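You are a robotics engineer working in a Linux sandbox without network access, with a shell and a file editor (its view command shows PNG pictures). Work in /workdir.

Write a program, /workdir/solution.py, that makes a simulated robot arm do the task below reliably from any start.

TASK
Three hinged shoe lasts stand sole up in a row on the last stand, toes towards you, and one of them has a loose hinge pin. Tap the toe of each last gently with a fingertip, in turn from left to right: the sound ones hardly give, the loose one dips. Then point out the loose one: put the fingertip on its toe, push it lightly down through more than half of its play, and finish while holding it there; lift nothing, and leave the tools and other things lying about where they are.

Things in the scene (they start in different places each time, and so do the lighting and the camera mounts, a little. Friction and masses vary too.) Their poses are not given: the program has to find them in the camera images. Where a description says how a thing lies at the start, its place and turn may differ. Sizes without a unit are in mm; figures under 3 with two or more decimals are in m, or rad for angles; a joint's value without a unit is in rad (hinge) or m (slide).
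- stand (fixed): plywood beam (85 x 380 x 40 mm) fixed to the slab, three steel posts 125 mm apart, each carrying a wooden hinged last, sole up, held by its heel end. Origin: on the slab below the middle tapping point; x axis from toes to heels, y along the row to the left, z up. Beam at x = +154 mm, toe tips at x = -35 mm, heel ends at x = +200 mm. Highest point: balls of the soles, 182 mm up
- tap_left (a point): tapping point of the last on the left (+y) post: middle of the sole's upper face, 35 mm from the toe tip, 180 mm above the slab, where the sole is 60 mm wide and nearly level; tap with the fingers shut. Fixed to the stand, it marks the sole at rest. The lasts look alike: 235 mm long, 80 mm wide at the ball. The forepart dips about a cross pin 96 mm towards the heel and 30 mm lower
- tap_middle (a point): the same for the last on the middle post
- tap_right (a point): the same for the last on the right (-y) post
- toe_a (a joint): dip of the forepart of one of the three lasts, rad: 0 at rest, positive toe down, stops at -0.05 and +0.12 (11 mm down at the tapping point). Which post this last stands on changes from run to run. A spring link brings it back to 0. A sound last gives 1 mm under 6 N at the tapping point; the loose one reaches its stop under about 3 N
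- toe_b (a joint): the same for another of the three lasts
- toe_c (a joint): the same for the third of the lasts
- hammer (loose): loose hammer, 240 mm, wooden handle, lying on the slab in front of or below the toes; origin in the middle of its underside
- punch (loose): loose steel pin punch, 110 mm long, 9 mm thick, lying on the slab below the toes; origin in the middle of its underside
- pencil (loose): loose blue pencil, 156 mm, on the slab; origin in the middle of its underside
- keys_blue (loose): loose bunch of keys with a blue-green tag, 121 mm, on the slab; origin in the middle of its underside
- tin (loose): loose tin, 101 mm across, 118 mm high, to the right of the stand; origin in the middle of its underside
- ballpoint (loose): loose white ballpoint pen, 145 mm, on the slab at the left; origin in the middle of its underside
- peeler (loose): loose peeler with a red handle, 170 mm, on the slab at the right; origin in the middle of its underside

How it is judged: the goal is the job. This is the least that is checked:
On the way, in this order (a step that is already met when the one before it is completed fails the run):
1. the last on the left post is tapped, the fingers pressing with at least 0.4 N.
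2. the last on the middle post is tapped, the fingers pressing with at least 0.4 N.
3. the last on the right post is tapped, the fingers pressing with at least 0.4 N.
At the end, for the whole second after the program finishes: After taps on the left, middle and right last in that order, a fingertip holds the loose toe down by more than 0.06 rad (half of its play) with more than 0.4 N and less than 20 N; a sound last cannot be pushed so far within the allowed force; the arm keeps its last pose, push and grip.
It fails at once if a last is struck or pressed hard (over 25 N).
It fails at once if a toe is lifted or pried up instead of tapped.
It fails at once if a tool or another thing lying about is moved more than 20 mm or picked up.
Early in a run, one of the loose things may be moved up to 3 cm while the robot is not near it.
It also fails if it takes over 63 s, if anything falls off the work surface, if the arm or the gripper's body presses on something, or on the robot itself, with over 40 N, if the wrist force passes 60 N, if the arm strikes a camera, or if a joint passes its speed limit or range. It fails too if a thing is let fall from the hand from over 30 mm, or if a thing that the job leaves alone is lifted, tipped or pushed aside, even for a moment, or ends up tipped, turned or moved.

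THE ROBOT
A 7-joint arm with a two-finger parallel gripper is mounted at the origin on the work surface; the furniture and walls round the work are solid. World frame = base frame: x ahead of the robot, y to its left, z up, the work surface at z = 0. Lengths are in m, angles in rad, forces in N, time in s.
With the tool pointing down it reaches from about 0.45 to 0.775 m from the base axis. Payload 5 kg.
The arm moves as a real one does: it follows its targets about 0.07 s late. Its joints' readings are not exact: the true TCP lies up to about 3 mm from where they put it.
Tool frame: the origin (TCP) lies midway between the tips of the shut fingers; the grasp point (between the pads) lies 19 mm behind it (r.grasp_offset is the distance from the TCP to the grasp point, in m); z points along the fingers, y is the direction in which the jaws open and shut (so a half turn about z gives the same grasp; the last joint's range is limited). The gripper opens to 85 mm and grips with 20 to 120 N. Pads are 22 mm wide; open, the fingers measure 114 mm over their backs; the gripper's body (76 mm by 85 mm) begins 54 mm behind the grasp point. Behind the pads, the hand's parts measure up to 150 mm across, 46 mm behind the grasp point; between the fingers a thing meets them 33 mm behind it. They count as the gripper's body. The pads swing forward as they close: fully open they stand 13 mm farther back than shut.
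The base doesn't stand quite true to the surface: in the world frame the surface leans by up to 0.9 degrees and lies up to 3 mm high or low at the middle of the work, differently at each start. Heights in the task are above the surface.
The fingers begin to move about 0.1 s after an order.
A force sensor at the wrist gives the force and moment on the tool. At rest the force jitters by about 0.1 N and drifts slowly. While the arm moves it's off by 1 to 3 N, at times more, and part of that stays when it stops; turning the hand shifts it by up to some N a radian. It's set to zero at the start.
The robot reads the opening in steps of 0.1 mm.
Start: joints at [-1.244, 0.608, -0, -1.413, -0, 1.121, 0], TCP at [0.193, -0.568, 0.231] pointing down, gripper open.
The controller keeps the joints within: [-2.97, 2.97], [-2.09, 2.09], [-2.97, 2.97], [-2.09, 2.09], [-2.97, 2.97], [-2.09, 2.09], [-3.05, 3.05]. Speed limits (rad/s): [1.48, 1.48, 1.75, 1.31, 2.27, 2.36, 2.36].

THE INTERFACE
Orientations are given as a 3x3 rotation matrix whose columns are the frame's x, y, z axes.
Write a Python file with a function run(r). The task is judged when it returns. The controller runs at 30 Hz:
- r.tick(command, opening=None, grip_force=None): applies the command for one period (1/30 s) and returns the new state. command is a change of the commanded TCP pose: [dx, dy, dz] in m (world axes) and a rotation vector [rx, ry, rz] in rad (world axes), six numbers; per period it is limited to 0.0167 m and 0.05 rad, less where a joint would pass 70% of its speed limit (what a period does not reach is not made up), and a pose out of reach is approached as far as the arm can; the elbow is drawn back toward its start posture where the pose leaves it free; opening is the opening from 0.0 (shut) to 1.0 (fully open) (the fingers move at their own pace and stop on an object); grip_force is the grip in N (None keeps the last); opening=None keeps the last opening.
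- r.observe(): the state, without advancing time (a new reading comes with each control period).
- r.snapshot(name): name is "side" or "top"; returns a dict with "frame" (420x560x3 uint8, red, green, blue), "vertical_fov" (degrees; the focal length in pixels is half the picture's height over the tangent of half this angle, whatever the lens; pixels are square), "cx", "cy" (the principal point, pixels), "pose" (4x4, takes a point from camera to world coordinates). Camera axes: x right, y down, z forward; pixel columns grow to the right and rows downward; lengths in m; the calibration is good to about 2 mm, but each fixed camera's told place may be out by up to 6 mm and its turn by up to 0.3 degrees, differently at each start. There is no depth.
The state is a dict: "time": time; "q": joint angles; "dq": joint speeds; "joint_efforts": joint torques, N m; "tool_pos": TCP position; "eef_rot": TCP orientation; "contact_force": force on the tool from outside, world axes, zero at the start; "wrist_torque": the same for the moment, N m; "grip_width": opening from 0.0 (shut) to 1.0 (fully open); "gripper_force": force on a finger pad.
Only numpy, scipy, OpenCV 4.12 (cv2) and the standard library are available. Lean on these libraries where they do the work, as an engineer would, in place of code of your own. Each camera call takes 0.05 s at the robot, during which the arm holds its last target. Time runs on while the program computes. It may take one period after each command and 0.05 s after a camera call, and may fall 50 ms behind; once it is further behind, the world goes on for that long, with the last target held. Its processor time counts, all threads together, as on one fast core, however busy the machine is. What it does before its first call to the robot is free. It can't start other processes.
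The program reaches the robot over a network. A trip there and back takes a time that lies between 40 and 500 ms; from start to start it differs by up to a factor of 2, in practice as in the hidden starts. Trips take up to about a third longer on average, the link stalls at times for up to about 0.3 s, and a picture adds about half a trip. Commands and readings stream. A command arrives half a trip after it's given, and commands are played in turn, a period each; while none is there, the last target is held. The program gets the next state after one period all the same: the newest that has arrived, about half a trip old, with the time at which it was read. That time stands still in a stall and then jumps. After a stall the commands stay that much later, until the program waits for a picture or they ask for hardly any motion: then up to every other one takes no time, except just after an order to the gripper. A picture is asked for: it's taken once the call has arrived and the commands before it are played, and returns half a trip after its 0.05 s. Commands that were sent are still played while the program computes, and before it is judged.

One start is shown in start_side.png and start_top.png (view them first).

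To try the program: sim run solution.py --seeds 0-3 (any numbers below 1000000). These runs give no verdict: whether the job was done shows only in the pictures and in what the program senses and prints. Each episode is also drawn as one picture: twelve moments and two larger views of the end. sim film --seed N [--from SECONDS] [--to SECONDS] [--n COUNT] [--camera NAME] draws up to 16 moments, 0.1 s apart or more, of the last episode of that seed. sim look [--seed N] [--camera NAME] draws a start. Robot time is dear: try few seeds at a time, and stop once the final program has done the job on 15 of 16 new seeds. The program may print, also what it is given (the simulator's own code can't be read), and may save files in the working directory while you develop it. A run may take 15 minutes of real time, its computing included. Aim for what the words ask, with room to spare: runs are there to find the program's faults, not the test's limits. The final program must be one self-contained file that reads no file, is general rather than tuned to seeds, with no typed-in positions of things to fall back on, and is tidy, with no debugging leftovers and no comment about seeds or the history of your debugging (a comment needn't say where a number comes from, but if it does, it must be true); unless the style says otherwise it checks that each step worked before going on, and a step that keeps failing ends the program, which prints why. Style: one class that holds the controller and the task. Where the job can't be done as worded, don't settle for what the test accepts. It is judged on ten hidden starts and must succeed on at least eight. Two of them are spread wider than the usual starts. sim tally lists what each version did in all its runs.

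View /workdir/start_side.png

View /workdir/start_top.png

```bash
cd /workdir; ls -la; sim --help; sim run --help; sim look --help; nproc; python3 -c "import cv2,scipy,numpy;print(cv2.__version__,scipy.__version__,numpy.__version__)"
```

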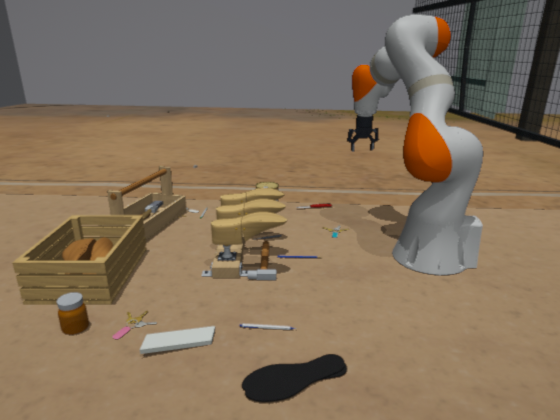

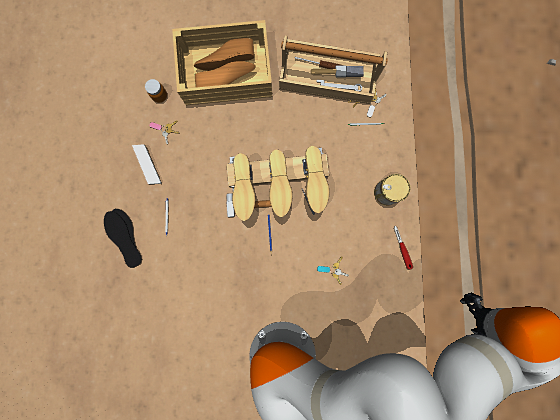

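```text
total 556
drwxr-xr-x  3 agent agent   4096 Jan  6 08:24 .
drwxr-xr-x 23 root  root    4096 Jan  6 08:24 ..
drwxr-xr-x  2 agent agent   4096 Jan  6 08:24 pics
-rw-r--r--  1 agent agent 230707 Jan  1  1970 start_side.png
-rw-r--r--  1 agent agent 323213 Jan  1  1970 start_top.png
usage: sim [-h] {run,look,film,tally} ...

positional arguments:
  {run,look,film,tally}

options:
  -h, --help            show this help message and exit
usage: sim run [-h] [--seeds SEEDS] [--film] program

positional arguments:
  program

options:
  -h, --help     show this help message and exit
  --seeds SEEDS
  --film
usage: sim look [-h] [--seed SEED] [--camera CAMERA]

options:
  -h, --help       show this help message and exit
  --seed SEED
  --camera CAMERA
4
4.12.0 1.16.1 2.3.5
```

```bash
cd /workdir; for s in 1 2 3 4 5 6 7 8; do sim look --seed $s; done; ls -la pics; sim tally
```

```text
picture: /workdir/pics/look_1.png
picture: /workdir/pics/look_2.png
picture: /workdir/pics/look_3.png
picture: /workdir/pics/look_4.png
picture: /workdir/pics/look_5.png
picture: /workdir/pics/look_6.png
picture: /workdir/pics/look_7.png
picture: /workdir/pics/look_8.png
total 1808
drwxr-xr-x 2 agent agent   4096 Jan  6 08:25 .
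drwxr-xr-x 3 agent agent   4096 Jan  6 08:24 ..
-rw-r--r-- 1 agent agent 225600 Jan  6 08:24 look_1.png
-rw-r--r-- 1 agent agent 226206 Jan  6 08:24 look_2.png
-rw-r--r-- 1 agent agent 229050 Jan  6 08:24 look_3.png
-rw-r--r-- 1 agent agent 226867 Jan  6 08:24 look_4.png
-rw-r--r-- 1 agent agent 231392 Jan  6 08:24 look_5.png
-rw-r--r-- 1 agent agent 225813 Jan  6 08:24 look_6.png
-rw-r--r-- 1 agent agent 234539 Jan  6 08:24 look_7.png
-rw-r--r-- 1 agent agent 223983 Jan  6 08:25 look_8.png
no runs yet
```

```bash
cd /workdir; for s in 1 2 3 4 5 6 7 8; do cp pics/look_$s.png pics/side_$s.png; sim look --seed $s --camera top; done; ls pics; python3 -c "
import cv2;print(cv2.imread('pics/look_1.png').shape)"
```

```text
picture: /workdir/pics/look_9.png
picture: /workdir/pics/look_10.png
picture: /workdir/pics/look_11.png
picture: /workdir/pics/look_12.png
picture: /workdir/pics/look_13.png
picture: /workdir/pics/look_14.png
picture: /workdir/pics/look_15.png
picture: /workdir/pics/look_16.png
look_1.png
look_10.png
look_11.png
look_12.png
look_13.png
look_14.png
look_15.png
look_16.png
look_2.png
look_3.png
look_4.png
look_5.png
look_6.png
look_7.png
look_8.png
look_9.png
side_1.png
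side_2.png
side_3.png
side_4.png
side_5.png
side_6.png
side_7.png
side_8.png
(420, 560, 3)
```

```bash
cd /workdir; rm pics/side_*; python3 -c "
import cv2,numpy as np
for n,o in (('s',1),('t',9)):
    im=[cv2.imread(f'pics/look_{o+i}.png') for i in range(8)]+[cv2.imread('start_side.png' if n=='s' else 'start_top.png')]
    cv2.imwrite(f'/tmp/m{n}.png',np.vstack([np.hstack(im[i:i+3]) for i in (0,3,6)]))
"
```

View /tmp/ms.png

View /tmp/mt.png

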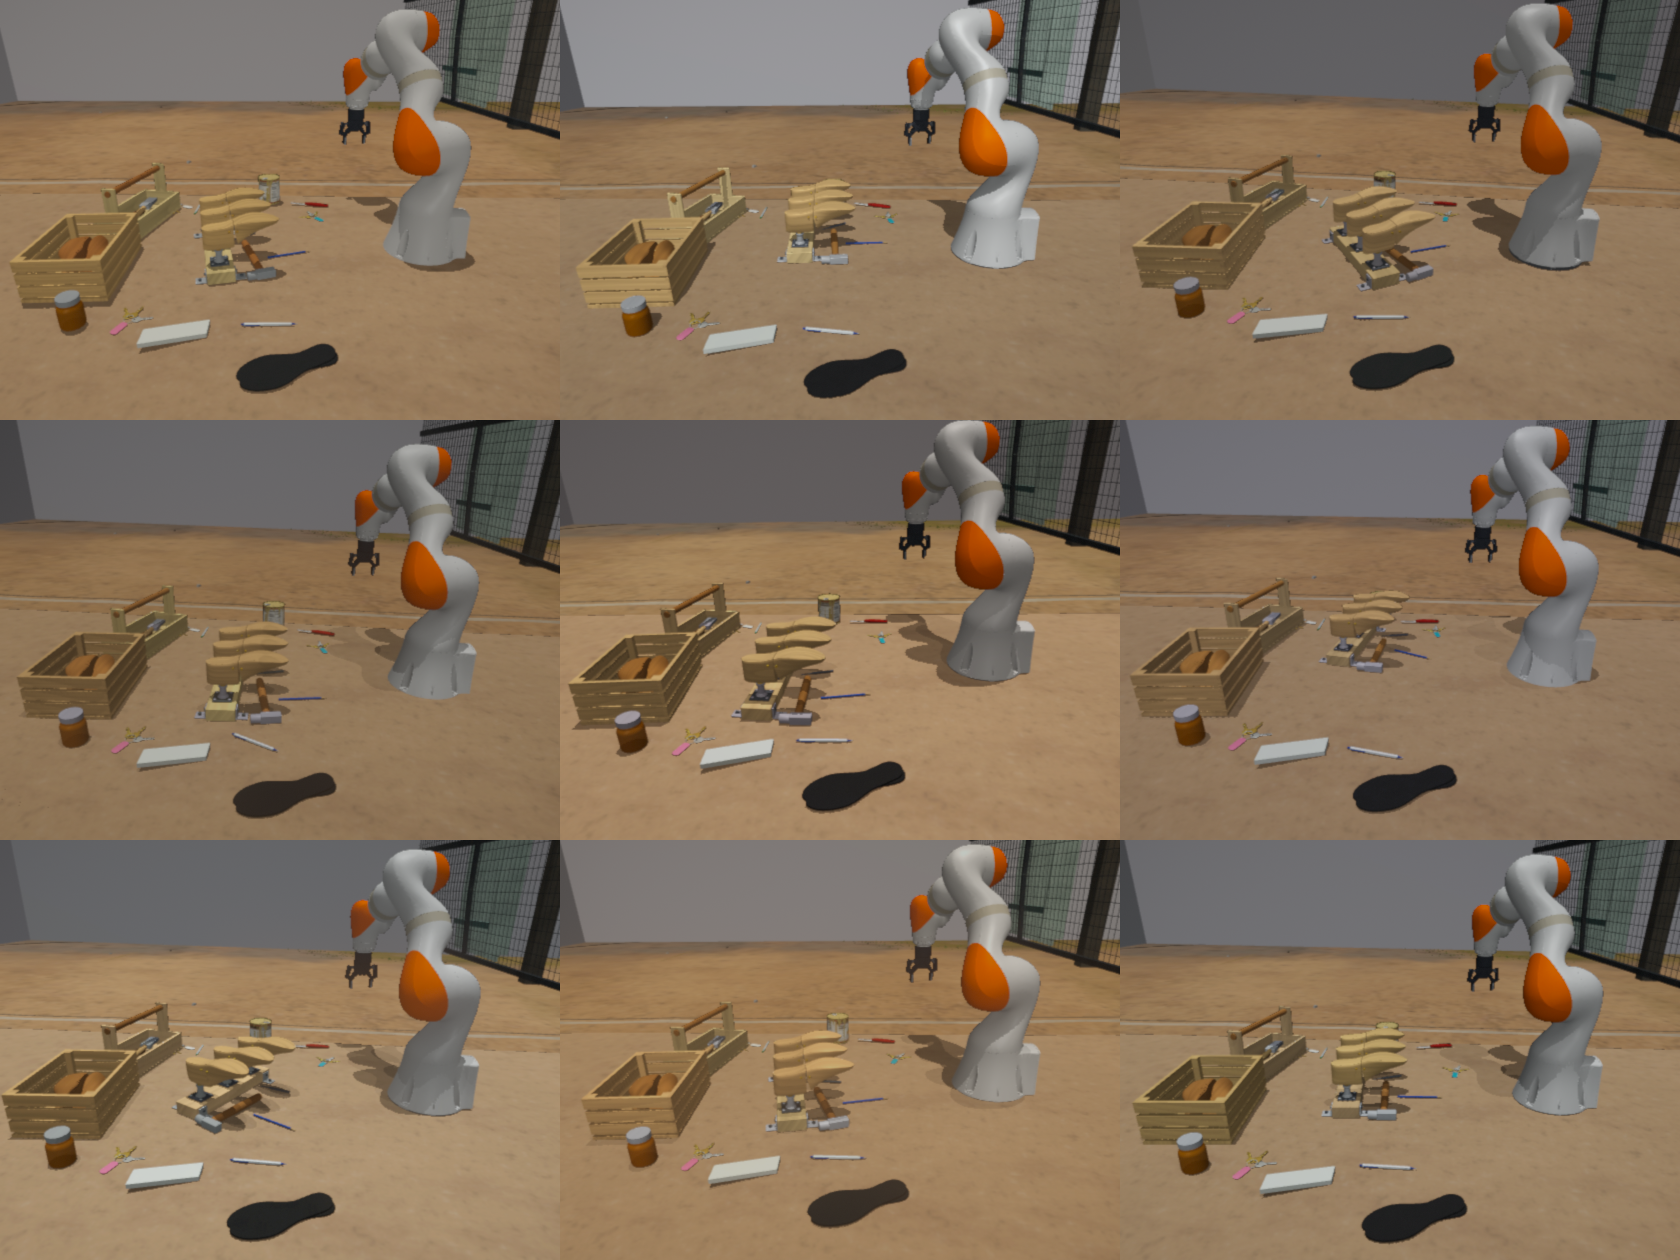

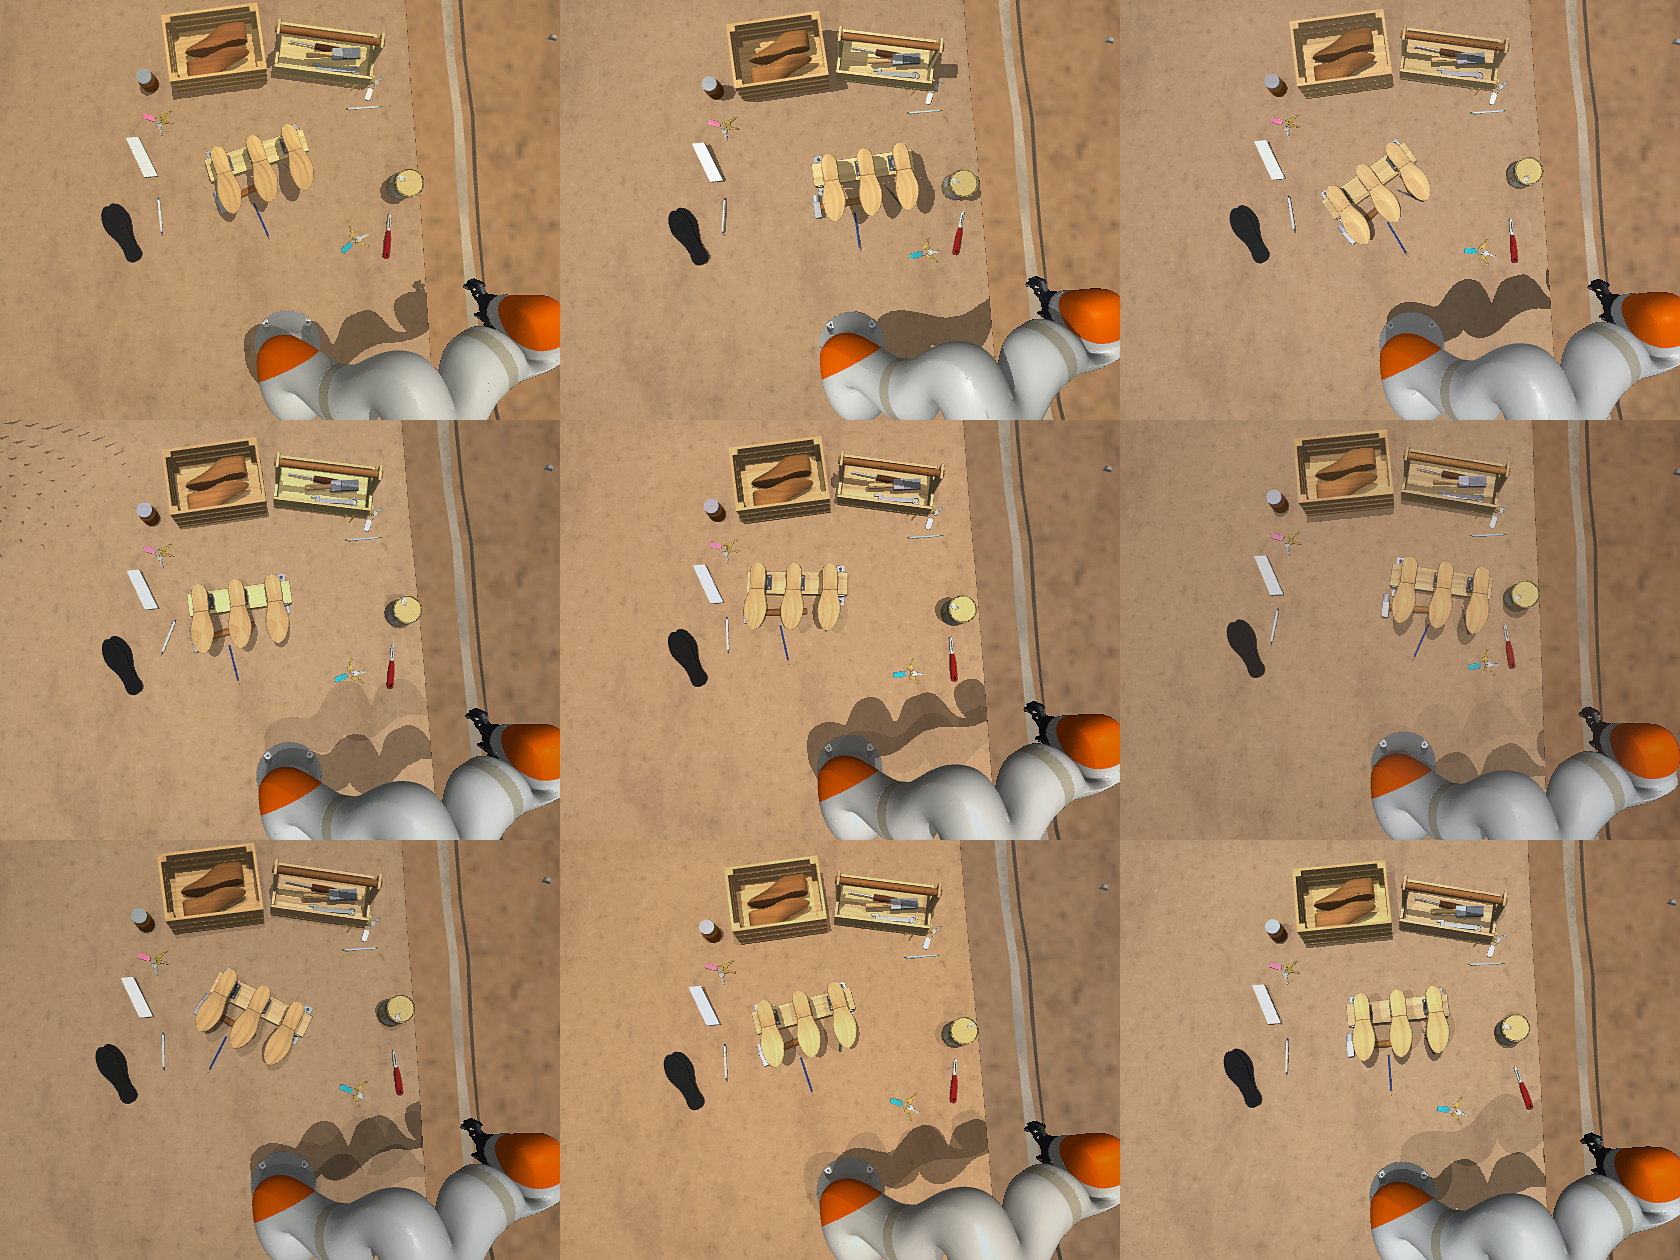

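```bash
cd /workdir; mkdir -p dev; cat > dev/grab.py <<'E'
import numpy as np, pickle, time, os
def run(r):
    d={n:r.snapshot(n) for n in ("top","side")}
    d['s']=r.observe()
    k=len([f for f in os.listdir('/workdir/dev') if f.startswith('snap')])
    tag=abs(hash(d['top']['pose'].tobytes()))%100000
    pickle.dump(d,open(f'/workdir/dev/snap_{tag}.pkl','wb'))
    print(tag,d['s']['time'])
    for n in ("top","side"): print(n,{k:v for k,v in d[n].items() if k!='frame'})
    print(d['s'])
E
time sim run dev/grab.py --seeds 1-7; ls dev pics
```

```text
seed 1: ran (1.54 s)
  peaks (forces smoothed over 0.04 s; joint_speed as a share of its limit): {'wrist_N': 0.03, 'joint_speed': 0.0}
  printed:
    13750 0.2167
    top {'vertical_fov': 57.132588352896846, 'cx': 279.4006612934949, 'cy': 208.46794230376247, 'pose': array([[-0.01922117, -0.99911987,  0.03728325,  0.43924219],
           [-0.99979352,  0.01896149, -0.00730614,  0.03673692],
           [ 0.00659276, -0.03741598, -0.99927803,  1.44708636],
           [ 0.        ,  0.        ,  0.        ,  1.        ]])}
    side {'vertical_fov': 55.3652765802877, 'cx': 276.1323105921327, 'cy': 214.26955243082142, 'pose': array([[-0.99605738, -0.03857875,  0.07988348,  0.38731577],
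           [-0.08856083,  0.38001031, -0.92073294,  1.29294076],
           [ 0.00516418, -0.92417739, -0.38192864,  0.6491323 ],
           [ 0.        ,  0.        ,  0.        ,  1.        ]])}
    {'time': 0.2167, 'q': array([-1.24399631e+00,  6.07815358e-01,  1.00605486e-05, -1.41318343e+00,
           -1.46731929e-05,  1.12054590e+00, -2.22354163e-05]), 'dq': array([-0.00016835,  0.00073428, -0.00209466, -0.00050189, -0.00095507,
            0.00044768,  0.00085303]), 'joint_efforts': array([ 7.19740367e-01, -5.82903677e+01, -1.49215517e-01,  2.39391223e+01,
           -6.27524222e-01, -1.50934828e-02,  1.02981507e-02]), 'tool_pos': array([ 0.19261318, -0.56825325,  0.23131785]), 'eef_rot': array([[ 3.21048979e-01, -9.47062592e-01,  8.32761716e-06],
           [-9.47062591e-01, -3.21048979e-01, -4.78233895e-05],
           [ 4.79653162e-05,  7.46687568e-06, -9.99999999e-01]]), 'contact_force': array([0.01648582, 0.02222309, 0.06931245]), 'wrist_torque': array([ 0.00440417, -0.00706117, -0.00797338]), 'gripper_force': 0.0, 'grip_width': 0.9999765807962527}
seed 2: ran (1.58 s)
  peaks (forces smoothed over 0.04 s; joint_speed as a share of its limit): {'wrist_N': 0.03, 'joint_speed': 0.0}
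  printed:
    98834 0.2583
    top {'vertical_fov': 57.132588352896846, 'cx': 279.4006612934949, 'cy': 208.46794230376247, 'pose': array([[-0.02937277, -0.9968225 ,  0.0740415 ,  0.40365378],
           [-0.99944963,  0.03043105,  0.01320538,  0.0126766 ],
           [-0.01541658, -0.07361287, -0.99716773,  1.47416011],
           [ 0.        ,  0.        ,  0.        ,  1.        ]])}
    side {'vertical_fov': 55.3652765802877, 'cx': 276.1323105921327, 'cy': 214.26955243082142, 'pose': array([[-0.99439422, -0.01505201,  0.10465928,  0.38261658],
           [-0.10229958,  0.38725562, -0.91627937,  1.28059231],
           [-0.02673805, -0.92184951, -0.38662456,  0.65596364],
           [ 0.        ,  0.        ,  0.        ,  1.        ]])}
    {'time': 0.2583, 'q': array([-1.24400051e+00,  6.07770923e-01, -1.48658193e-05, -1.41323934e+00,
            2.12903707e-05,  1.12057697e+00, -1.86033947e-06]), 'dq': array([-7.66673709e-04,  1.08747962e-05, -1.24679994e-04, -1.27575236e-03,
           -9.68233337e-04,  1.01074028e-03,  2.17324531e-04]), 'joint_efforts': array([-3.20047676e-01, -5.80813256e+01, -6.53598785e-01,  2.40284491e+01,
           -6.77871927e-01, -2.46797016e-02,  4.63038383e-03]), 'tool_pos': array([ 0.19259696, -0.56822701,  0.23132437]), 'eef_rot': array([[ 3.20991505e-01, -9.47082073e-01,  1.18546965e-05],
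           [-9.47082073e-01, -3.20991505e-01, -1.70556530e-06],
           [ 5.42056720e-06, -1.06798986e-05, -1.00000000e+00]]), 'contact_force': array([ 0.05881942, -0.05512107, -0.01773191]), 'wrist_torque': array([-0.00446458, -0.00069793,  0.0075443 ]), 'gripper_force': 0.0, 'grip_width': 0.9999765807962527}
seed 3: ran (1.63 s)
  peaks (forces smoothed over 0.04 s; joint_speed as a share of its limit): {'wrist_N': 0.02, 'joint_speed': 0.0}
  printed:
    28248 0.2917
    top {'vertical_fov': 57.132588352896846, 'cx': 279.4006612934949, 'cy': 208.46794230376247, 'pose': array([[-0.01242891, -0.99730774,  0.07226883,  0.40093391],
           [-0.99989341,  0.01294977,  0.00674315,  0.02125736],
           [-0.00766086, -0.07217732, -0.99736239,  1.46619333],
           [ 0.        ,  0.        ,  0.        ,  1.        ]])}
    side {'vertical_fov': 55.3652765802877, 'cx': 276.1323105921327, 'cy': 214.26955243082142, 'pose': array([[-0.99141133, -0.05935359,  0.11653634,  0.35174761],
           [-0.13038445,  0.37927448, -0.91605173,  1.28213231],
           [ 0.0101717 , -0.92337859, -0.3837558 ,  0.64130965],
           [ 0.        ,  0.        ,  0.        ,  1.        ]])}
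    {'time': 0.2917, 'q': array([-1.24398525e+00,  6.07814052e-01,  2.55270686e-05, -1.41322922e+00,
           -2.69916451e-05,  1.12058828e+00, -2.13906084e-05]), 'dq': array([-0.0007247 , -0.00028586, -0.00100887, -0.00099322,  0.00043899,
            0.00082239,  0.00044742]), 'joint_efforts': array([-9.03671126e-01, -5.84216752e+01, -9.32750323e-01,  2.39120548e+01,
           -6.82695712e-01,  6.84727960e-03, -6.58506683e-03]), 'tool_pos': array([ 0.19261363, -0.56821698,  0.23130214]), 'eef_rot': array([[ 3.21075760e-01, -9.47053513e-01, -2.16996592e-05],
           [-9.47053512e-01, -3.21075761e-01,  3.37234336e-05],
           [-3.89051308e-05,  9.72296135e-06, -9.99999999e-01]]), 'contact_force': array([ 0.02658376, -0.10639276,  0.014559  ]), 'wrist_torque': array([ 0.00662489, -0.00304117, -0.00283316]), 'gripper_force': 0.0, 'grip_width': 0.9999765807962527}
seed 4: ran (1.6 s)
  peaks (forces smoothed over 0.04 s; joint_speed as a share of its limit): {'wrist_N': 0.03, 'joint_speed': 0.0}
  printed:
    16081 0.2667
    top {'vertical_fov': 57.132588352896846, 'cx': 279.4006612934949, 'cy': 208.46794230376247, 'pose': array([[-0.0328377 , -0.99719372,  0.06727829,  0.43618982],
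           [-0.99942029,  0.03215657, -0.01118248,  0.03757723],
           [ 0.00898766, -0.0676065 , -0.99767158,  1.44650359],
           [ 0.        ,  0.        ,  0.        ,  1.        ]])}
    side {'vertical_fov': 55.3652765802877, 'cx': 276.1323105921327, 'cy': 214.26955243082142, 'pose': array([[-0.99109612, -0.07945967,  0.10683935,  0.37400457],
           [-0.12851323,  0.36099712, -0.92366955,  1.29539932],
           [ 0.03482578, -0.92917557, -0.36799446,  0.65015605],
           [ 0.        ,  0.        ,  0.        ,  1.        ]])}
    {'time': 0.2667, 'q': array([-1.24403510e+00,  6.07791902e-01, -3.51200707e-05, -1.41320792e+00,
           -2.33526329e-05,  1.12058890e+00, -3.61437609e-06]), 'dq': array([ 0.00146422,  0.00108181, -0.0010019 , -0.00085739, -0.00024847,
           -0.00033096,  0.00114037]), 'joint_efforts': array([ 5.61058615e-01, -5.83981737e+01, -2.53344580e-01,  2.39123151e+01,
           -6.19527286e-01, -1.50600000e-03,  5.77224573e-03]), 'tool_pos': array([ 0.19255782, -0.56824936,  0.2313231 ]), 'eef_rot': array([[ 3.20963064e-01, -9.47091712e-01, -3.76484671e-05],
           [-9.47091712e-01, -3.20963064e-01, -1.69014471e-05],
           [ 3.92345312e-06,  4.10812915e-05, -9.99999999e-01]]), 'contact_force': array([ 0.01620057,  0.01080805, -0.08964348]), 'wrist_torque': array([-0.00807376, -0.01020669, -0.00871009]), 'gripper_force': 0.0, 'grip_width': 0.9999765807962527}
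seed 5: ran (1.84 s)
  peaks (forces smoothed over 0.04 s; joint_speed as a share of its limit): {'wrist_N': 0.04, 'joint_speed': 0.0}
  printed:
    42696 0.4917
    top {'vertical_fov': 57.132588352896846, 'cx': 279.4006612934949, 'cy': 208.46794230376247, 'pose': array([[-0.01985897, -0.99645345,  0.08176886,  0.39829532],
           [-0.99974659,  0.02065851,  0.00894362,  0.01496103],
           [-0.01060112, -0.08157052, -0.99661119,  1.47196667],
           [ 0.        ,  0.        ,  0.        ,  1.        ]])}
    side {'vertical_fov': 55.3652765802877, 'cx': 276.1323105921327, 'cy': 214.26955243082142, 'pose': array([[-0.99637365, -0.01325921,  0.08404602,  0.3903859 ],
           [-0.08246227,  0.39386662, -0.91546112,  1.27393747],
           [-0.02096463, -0.91907197, -0.39353171,  0.6498923 ],
           [ 0.        ,  0.        ,  0.        ,  1.        ]])}
    {'time': 0.4917, 'q': array([-1.24399258e+00,  6.07804944e-01,  5.71650413e-05, -1.41320096e+00,
            1.71165956e-05,  1.12058085e+00,  3.52435604e-05]), 'dq': array([ 4.22082397e-04, -3.24399395e-04, -7.86573407e-04, -6.69750428e-05,
           -9.39543273e-04, -1.29173522e-03,  5.37995228e-04]), 'joint_efforts': array([-2.10991215e-01, -5.79662503e+01, -5.86988363e-01,  2.40802667e+01,
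           -6.51855484e-01, -2.65248333e-02,  7.36960689e-03]), 'tool_pos': array([ 0.19264307, -0.56822472,  0.23131778]), 'eef_rot': array([[ 3.21021594e-01, -9.47071874e-01,  4.74055511e-05],
           [-9.47071875e-01, -3.21021594e-01,  9.84306158e-06],
           [ 5.89611880e-06, -4.80562995e-05, -9.99999999e-01]]), 'contact_force': array([0.01587572, 0.02102228, 0.04054098]), 'wrist_torque': array([0.00420958, 0.00923343, 0.00503394]), 'gripper_force': 0.0, 'grip_width': 0.9999765807962527}
seed 6: ran (1.6 s)
  peaks (forces smoothed over 0.04 s; joint_speed as a share of its limit): {'wrist_N': 0.03, 'joint_speed': 0.0}
  printed:
    29276 0.275
    top {'vertical_fov': 57.132588352896846, 'cx': 279.4006612934949, 'cy': 208.46794230376247, 'pose': array([[ 0.02382522, -0.99802604,  0.05810658,  0.4214393 ],
           [-0.99969985, -0.02345273,  0.00708412,  0.0113668 ],
           [-0.00570738, -0.05825792, -0.99828525,  1.47714427],
           [ 0.        ,  0.        ,  0.        ,  1.        ]])}
    side {'vertical_fov': 55.3652765802877, 'cx': 276.1323105921327, 'cy': 214.26955243082142, 'pose': array([[-0.99377188, -0.05244402,  0.09832128,  0.37151237],
           [-0.11102611,  0.39060006, -0.91384069,  1.2806489 ],
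           [ 0.00952118, -0.91906541, -0.39399001,  0.65694462],
           [ 0.        ,  0.        ,  0.        ,  1.        ]])}
    {'time': 0.275, 'q': array([-1.24397759e+00,  6.07767196e-01,  2.66361462e-05, -1.41319692e+00,
            1.88915992e-05,  1.12062995e+00,  3.70763683e-05]), 'dq': array([-5.10627193e-04, -9.00363463e-04,  5.87905073e-04, -6.54911314e-04,
           -1.07230156e-03, -4.86455477e-05, -1.26592000e-03]), 'joint_efforts': array([ 5.52811948e-01, -5.82248609e+01, -2.41227521e-01,  2.39952007e+01,
           -6.18384615e-01,  3.85764833e-03, -1.74233059e-02]), 'tool_pos': array([ 0.19263313, -0.56821972,  0.23134189]), 'eef_rot': array([[ 3.21009591e-01, -9.47075943e-01,  3.00612987e-05],
           [-9.47075943e-01, -3.21009591e-01,  1.16797691e-05],
           [-1.41166312e-06, -3.22196507e-05, -9.99999999e-01]]), 'contact_force': array([-0.08193688,  0.0875376 ,  0.08277377]), 'wrist_torque': array([-0.00299932, -0.00070157, -0.01199155]), 'gripper_force': 0.0, 'grip_width': 0.9999765807962527}
seed 7: ran (1.55 s)
  peaks (forces smoothed over 0.04 s; joint_speed as a share of its limit): {'wrist_N': 0.03, 'joint_speed': 0.0}
  printed:
    27964 0.225
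    top {'vertical_fov': 57.132588352896846, 'cx': 279.4006612934949, 'cy': 208.46794230376247, 'pose': array([[-0.01592838, -0.99788075,  0.0630896 ,  0.4124485 ],
           [-0.99977599,  0.01501553, -0.0149168 ,  0.02689238],
           [ 0.01393786, -0.06331307, -0.99789638,  1.44380924],
           [ 0.        ,  0.        ,  0.        ,  1.        ]])}
    side {'vertical_fov': 55.3652765802877, 'cx': 276.1323105921327, 'cy': 214.26955243082142, 'pose': array([[-0.99241079, -0.05678218,  0.10907156,  0.35905377],
           [-0.12236322,  0.36824257, -0.92164237,  1.26075088],
           [ 0.01216807, -0.92799418, -0.37239595,  0.63521107],
           [ 0.        ,  0.        ,  0.        ,  1.        ]])}
    {'time': 0.225, 'q': array([-1.24400740e+00,  6.07803497e-01,  7.30616281e-06, -1.41321843e+00,
           -2.52345088e-05,  1.12063066e+00,  3.34412269e-05]), 'dq': array([-8.25166331e-04,  9.67480562e-05, -8.52465410e-05, -4.04047092e-05,
            6.99532390e-04,  3.26977508e-04,  5.01345677e-04]), 'joint_efforts': array([-5.88313251e-01, -5.80478930e+01, -7.76741558e-01,  2.40296157e+01,
           -6.80078733e-01, -1.78787078e-02,  1.57631143e-02]), 'tool_pos': array([ 0.19258973, -0.56821852,  0.23131236]), 'eef_rot': array([[ 3.20987959e-01, -9.47083275e-01, -3.68032941e-05],
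           [-9.47083273e-01, -3.20987960e-01,  5.08000857e-05],
           [-5.99253258e-05,  1.85495684e-05, -9.99999998e-01]]), 'contact_force': array([ 0.06386594,  0.01368733, -0.01472512]), 'wrist_torque': array([ 0.0053497 , -0.01511781,  0.01000008]), 'gripper_force': 0.0, 'grip_width': 0.9999765807962527}
7 run
dev:
grab.py
snap_13750.pkl
snap_16081.pkl
snap_27964.pkl
snap_28248.pkl
snap_29276.pkl
snap_42696.pkl
snap_98834.pkl

pics:
look_1.png
look_10.png
look_11.png
look_12.png
look_13.png
look_14.png
look_15.png
look_16.png
look_2.png
look_3.png
look_4.png
look_5.png
look_6.png
look_7.png
look_8.png
look_9.png

real	0m5.752s
user	0m0.019s
sys	0m0.008s
```

```bash
cd /workdir/dev; cat > common.py <<'E'
import numpy as np,cv2,pickle,glob
def proj(s,P):
    T=s['pose'];f=210/np.tan(np.radians(s['vertical_fov'])/2)
    c=(P-T[:3,3])@T[:3,:3]
    return np.stack([s['cx']+f*c[...,0]/c[...,2],s['cy']+f*c[...,1]/c[...,2]],-1)
def load(): return [pickle.load(open(f,'rb')) for f in sorted(glob.glob('/workdir/dev/snap_*.pkl'))]
E
python3 - <<'E'
from common import *
o=[]
for d in load():
    s=d['top']
    X,Y=np.meshgrid(0.85-np.arange(450)*.001,0.3-np.arange(600)*.001,indexing='ij')
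    uv=proj(s,np.dstack([X,Y,X*0+.175])).astype('f4')
    o.append(cv2.remap(s['frame'],uv[...,0],uv[...,1],cv2.INTER_CUBIC)[...,::-1])
o+= [o[0]*0]*2
cv2.imwrite('/tmp/a.png',np.vstack([np.hstack(o[i:i+3]) for i in (0,3,6)]))
E
```

View /tmp/a.png

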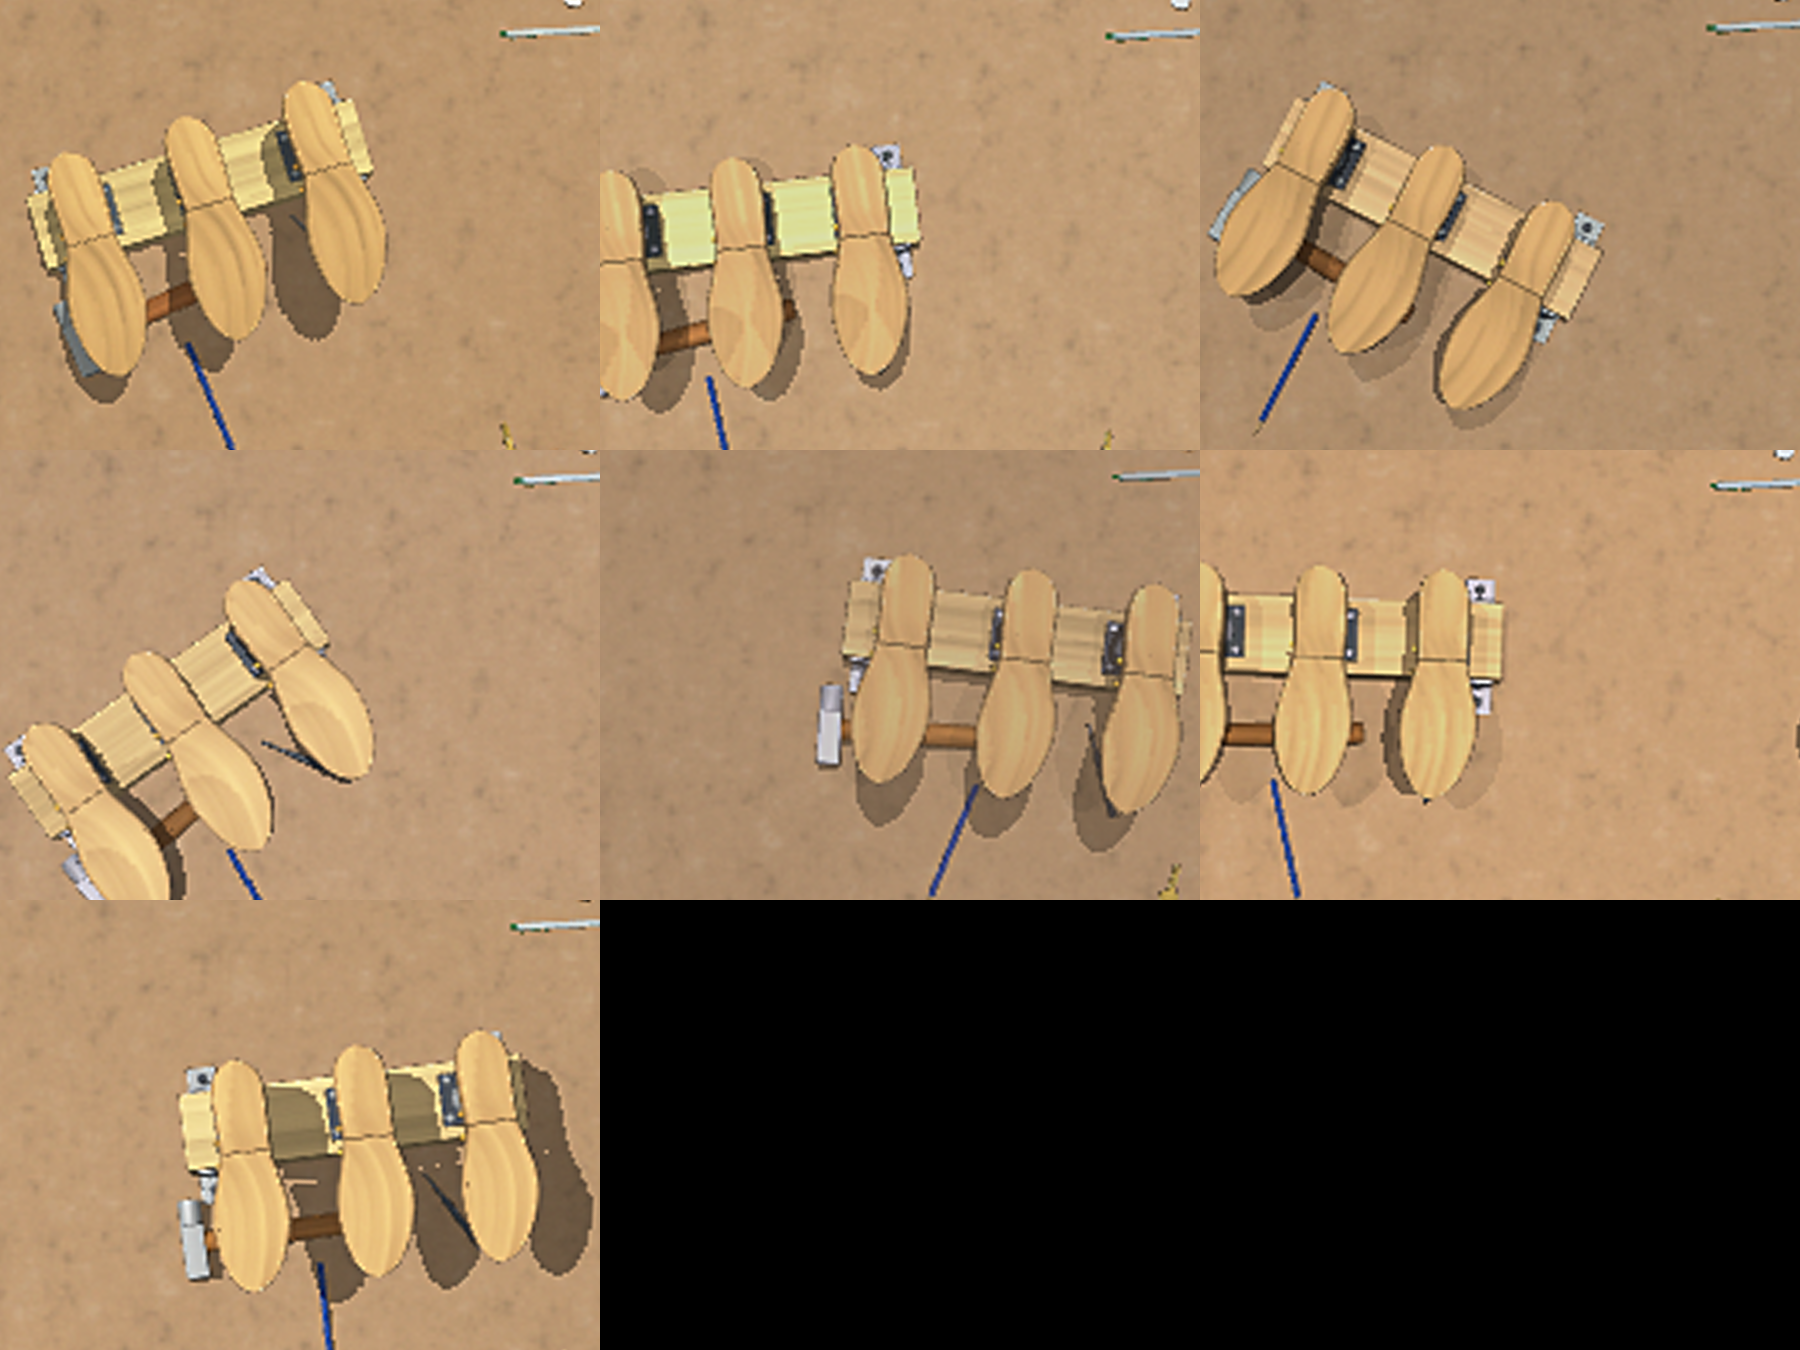

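```bash
cd /workdir/dev; cat > vis.py <<'E'
from common import *
from scipy.interpolate import PchipInterpolator
from scipy.ndimage import map_coordinates
from scipy.optimize import minimize
import time
SX=np.array([-35,-32,-22,0,20,45,70,95,115,150,175,190,197,200])*1e-3
SW=np.array([0,9,19,30,36.5,40,37,30,26,26,25,18,10,0])*1e-3
def outline():
    x=np.r_[SX,SX[-2::-1]];y=np.r_[SW,-SW[-2::-1]]
    s=np.r_[0,np.cumsum(np.hypot(np.diff(x),np.diff(y)))]
    from scipy.interpolate import CubicSpline
    c=CubicSpline(s,np.c_[x,y],bc_type='periodic');u=np.linspace(0,s[-1],140,endpoint=False)
    p=c(u);t=c(u,1);n=np.c_[t[:,1],-t[:,0]]/np.linalg.norm(t,axis=1)[:,None]
    return np.vstack([p+[0,o] for o in(.125,0,-.125)]),np.tile(n,(3,1))
P,N=outline()
def rot(a): return np.array([[np.cos(a),-np.sin(a)],[np.sin(a),np.cos(a)]])
def find(s):
    c=.003;o=np.array([.2,-.55])
    g=o+c*np.indices((260,367)).transpose(1,2,0)
    uv=proj(s,np.dstack([g,np.full(g.shape[:2],.178)])).astype('f4')
    im=cv2.remap(s['frame'],uv[...,0],uv[...,1],cv2.INTER_LINEAR,borderMode=cv2.BORDER_REPLICATE)
    b=cv2.cvtColor(im.astype('f4')/255,cv2.COLOR_RGB2Lab)[...,2]
    b=cv2.GaussianBlur(b,(0,0),1.0)
    G=np.dstack(np.gradient(b));G/=np.sqrt((G**2).sum(2,keepdims=True)+1.5**2)
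    best=[];h=95
    for a in np.radians(np.arange(-70,71,2.5)):
        T=np.zeros((2*h+1,2*h+1,2),'f4');ij=np.rint((P-[.08,0])@rot(a).T/c).astype(int)
        lo=ij.min(0);T=np.zeros((*(ij.max(0)-lo+1),2),'f4');np.add.at(T,tuple((ij-lo).T),N@rot(a).T/len(P))
        m=cv2.matchTemplate(G,T,cv2.TM_CCORR);k=np.unravel_index(m.argmax(),m.shape)
        best.append((m.max(),*(o+c*(k-lo)-rot(a)@[.08,0]),a))
    best=np.array(best);b0=best[best[:,0].argmax()]
    def f(p):
        ij=((P@rot(p[2]).T+p[:2]-o)/c).T;n=N@rot(p[2]).T
        return sum(map_coordinates(G[...,k],ij,order=1)*n[:,k] for k in(0,1))
    r=minimize(lambda p:-f(p).mean(),b0[1:],method='Nelder-Mead',options=dict(initial_simplex=b0[1:]+np.vstack([[0,0,0],np.diag([c,c,.02])]),xatol=1e-4))
    far=best[np.hypot(*(best[:,1:3]-b0[1:3]).T)>.05]
    return r.x,f(r.x).reshape(3,-1).mean(1),far[:,0].max()
if __name__=='__main__':
  out=[]
  for d in load():
    s=d['top'];t=time.process_time();p,sc,sec=find(s);print(p.round(4),sc.round(2),sec,time.process_time()-t)
    X,Y=np.meshgrid(.23-np.arange(600)*.0005,.2-np.arange(800)*.0005,indexing='ij')
    W=np.dstack([X,Y])@rot(p[2]).T+p[:2]
    uv=proj(s,np.dstack([W,X*0+.178])).astype('f4')
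    out.append(cv2.remap(s['frame'],uv[...,0],uv[...,1],cv2.INTER_CUBIC)[...,::-1])
  m=np.mean(out,0).astype('u1');m2=m.copy()
  for x,y in P: cv2.circle(m2,(int((.2-y)/.0005),int((.23-x)/.0005)),1,(255,0,0),-1)
  cv2.imwrite('/tmp/a.png',np.hstack([m,m2]))
E
OMP_NUM_THREADS=1 python3 vis.py
```

View /tmp/a.png

```text
[0.5421 0.0628 0.2807] [0.76 0.8  0.76] 0.23580648005008698 0.37979397600000003
[0.495  0.1507 0.0914] [0.63 0.67 0.59] 0.26324063539505005 0.29130592199999994
[ 0.526   0.1418 -0.4894] [0.81 0.79 0.79] 0.2723046541213989 0.295795834
[0.4805 0.0534 0.6043] [0.77 0.69 0.7 ] 0.2358449399471283 0.29972411599999993
[ 0.5336 -0.1087 -0.1271] [0.64 0.73 0.75] 0.2670964300632477 0.29627868299999993
[ 0.5382  0.1898 -0.0477] [0.68 0.56 0.75] 0.24909627437591553 0.2895291110000002
[ 0.5068 -0.0789  0.1129] [0.79 0.91 0.87] 0.3006468713283539 0.28687571999999983
```

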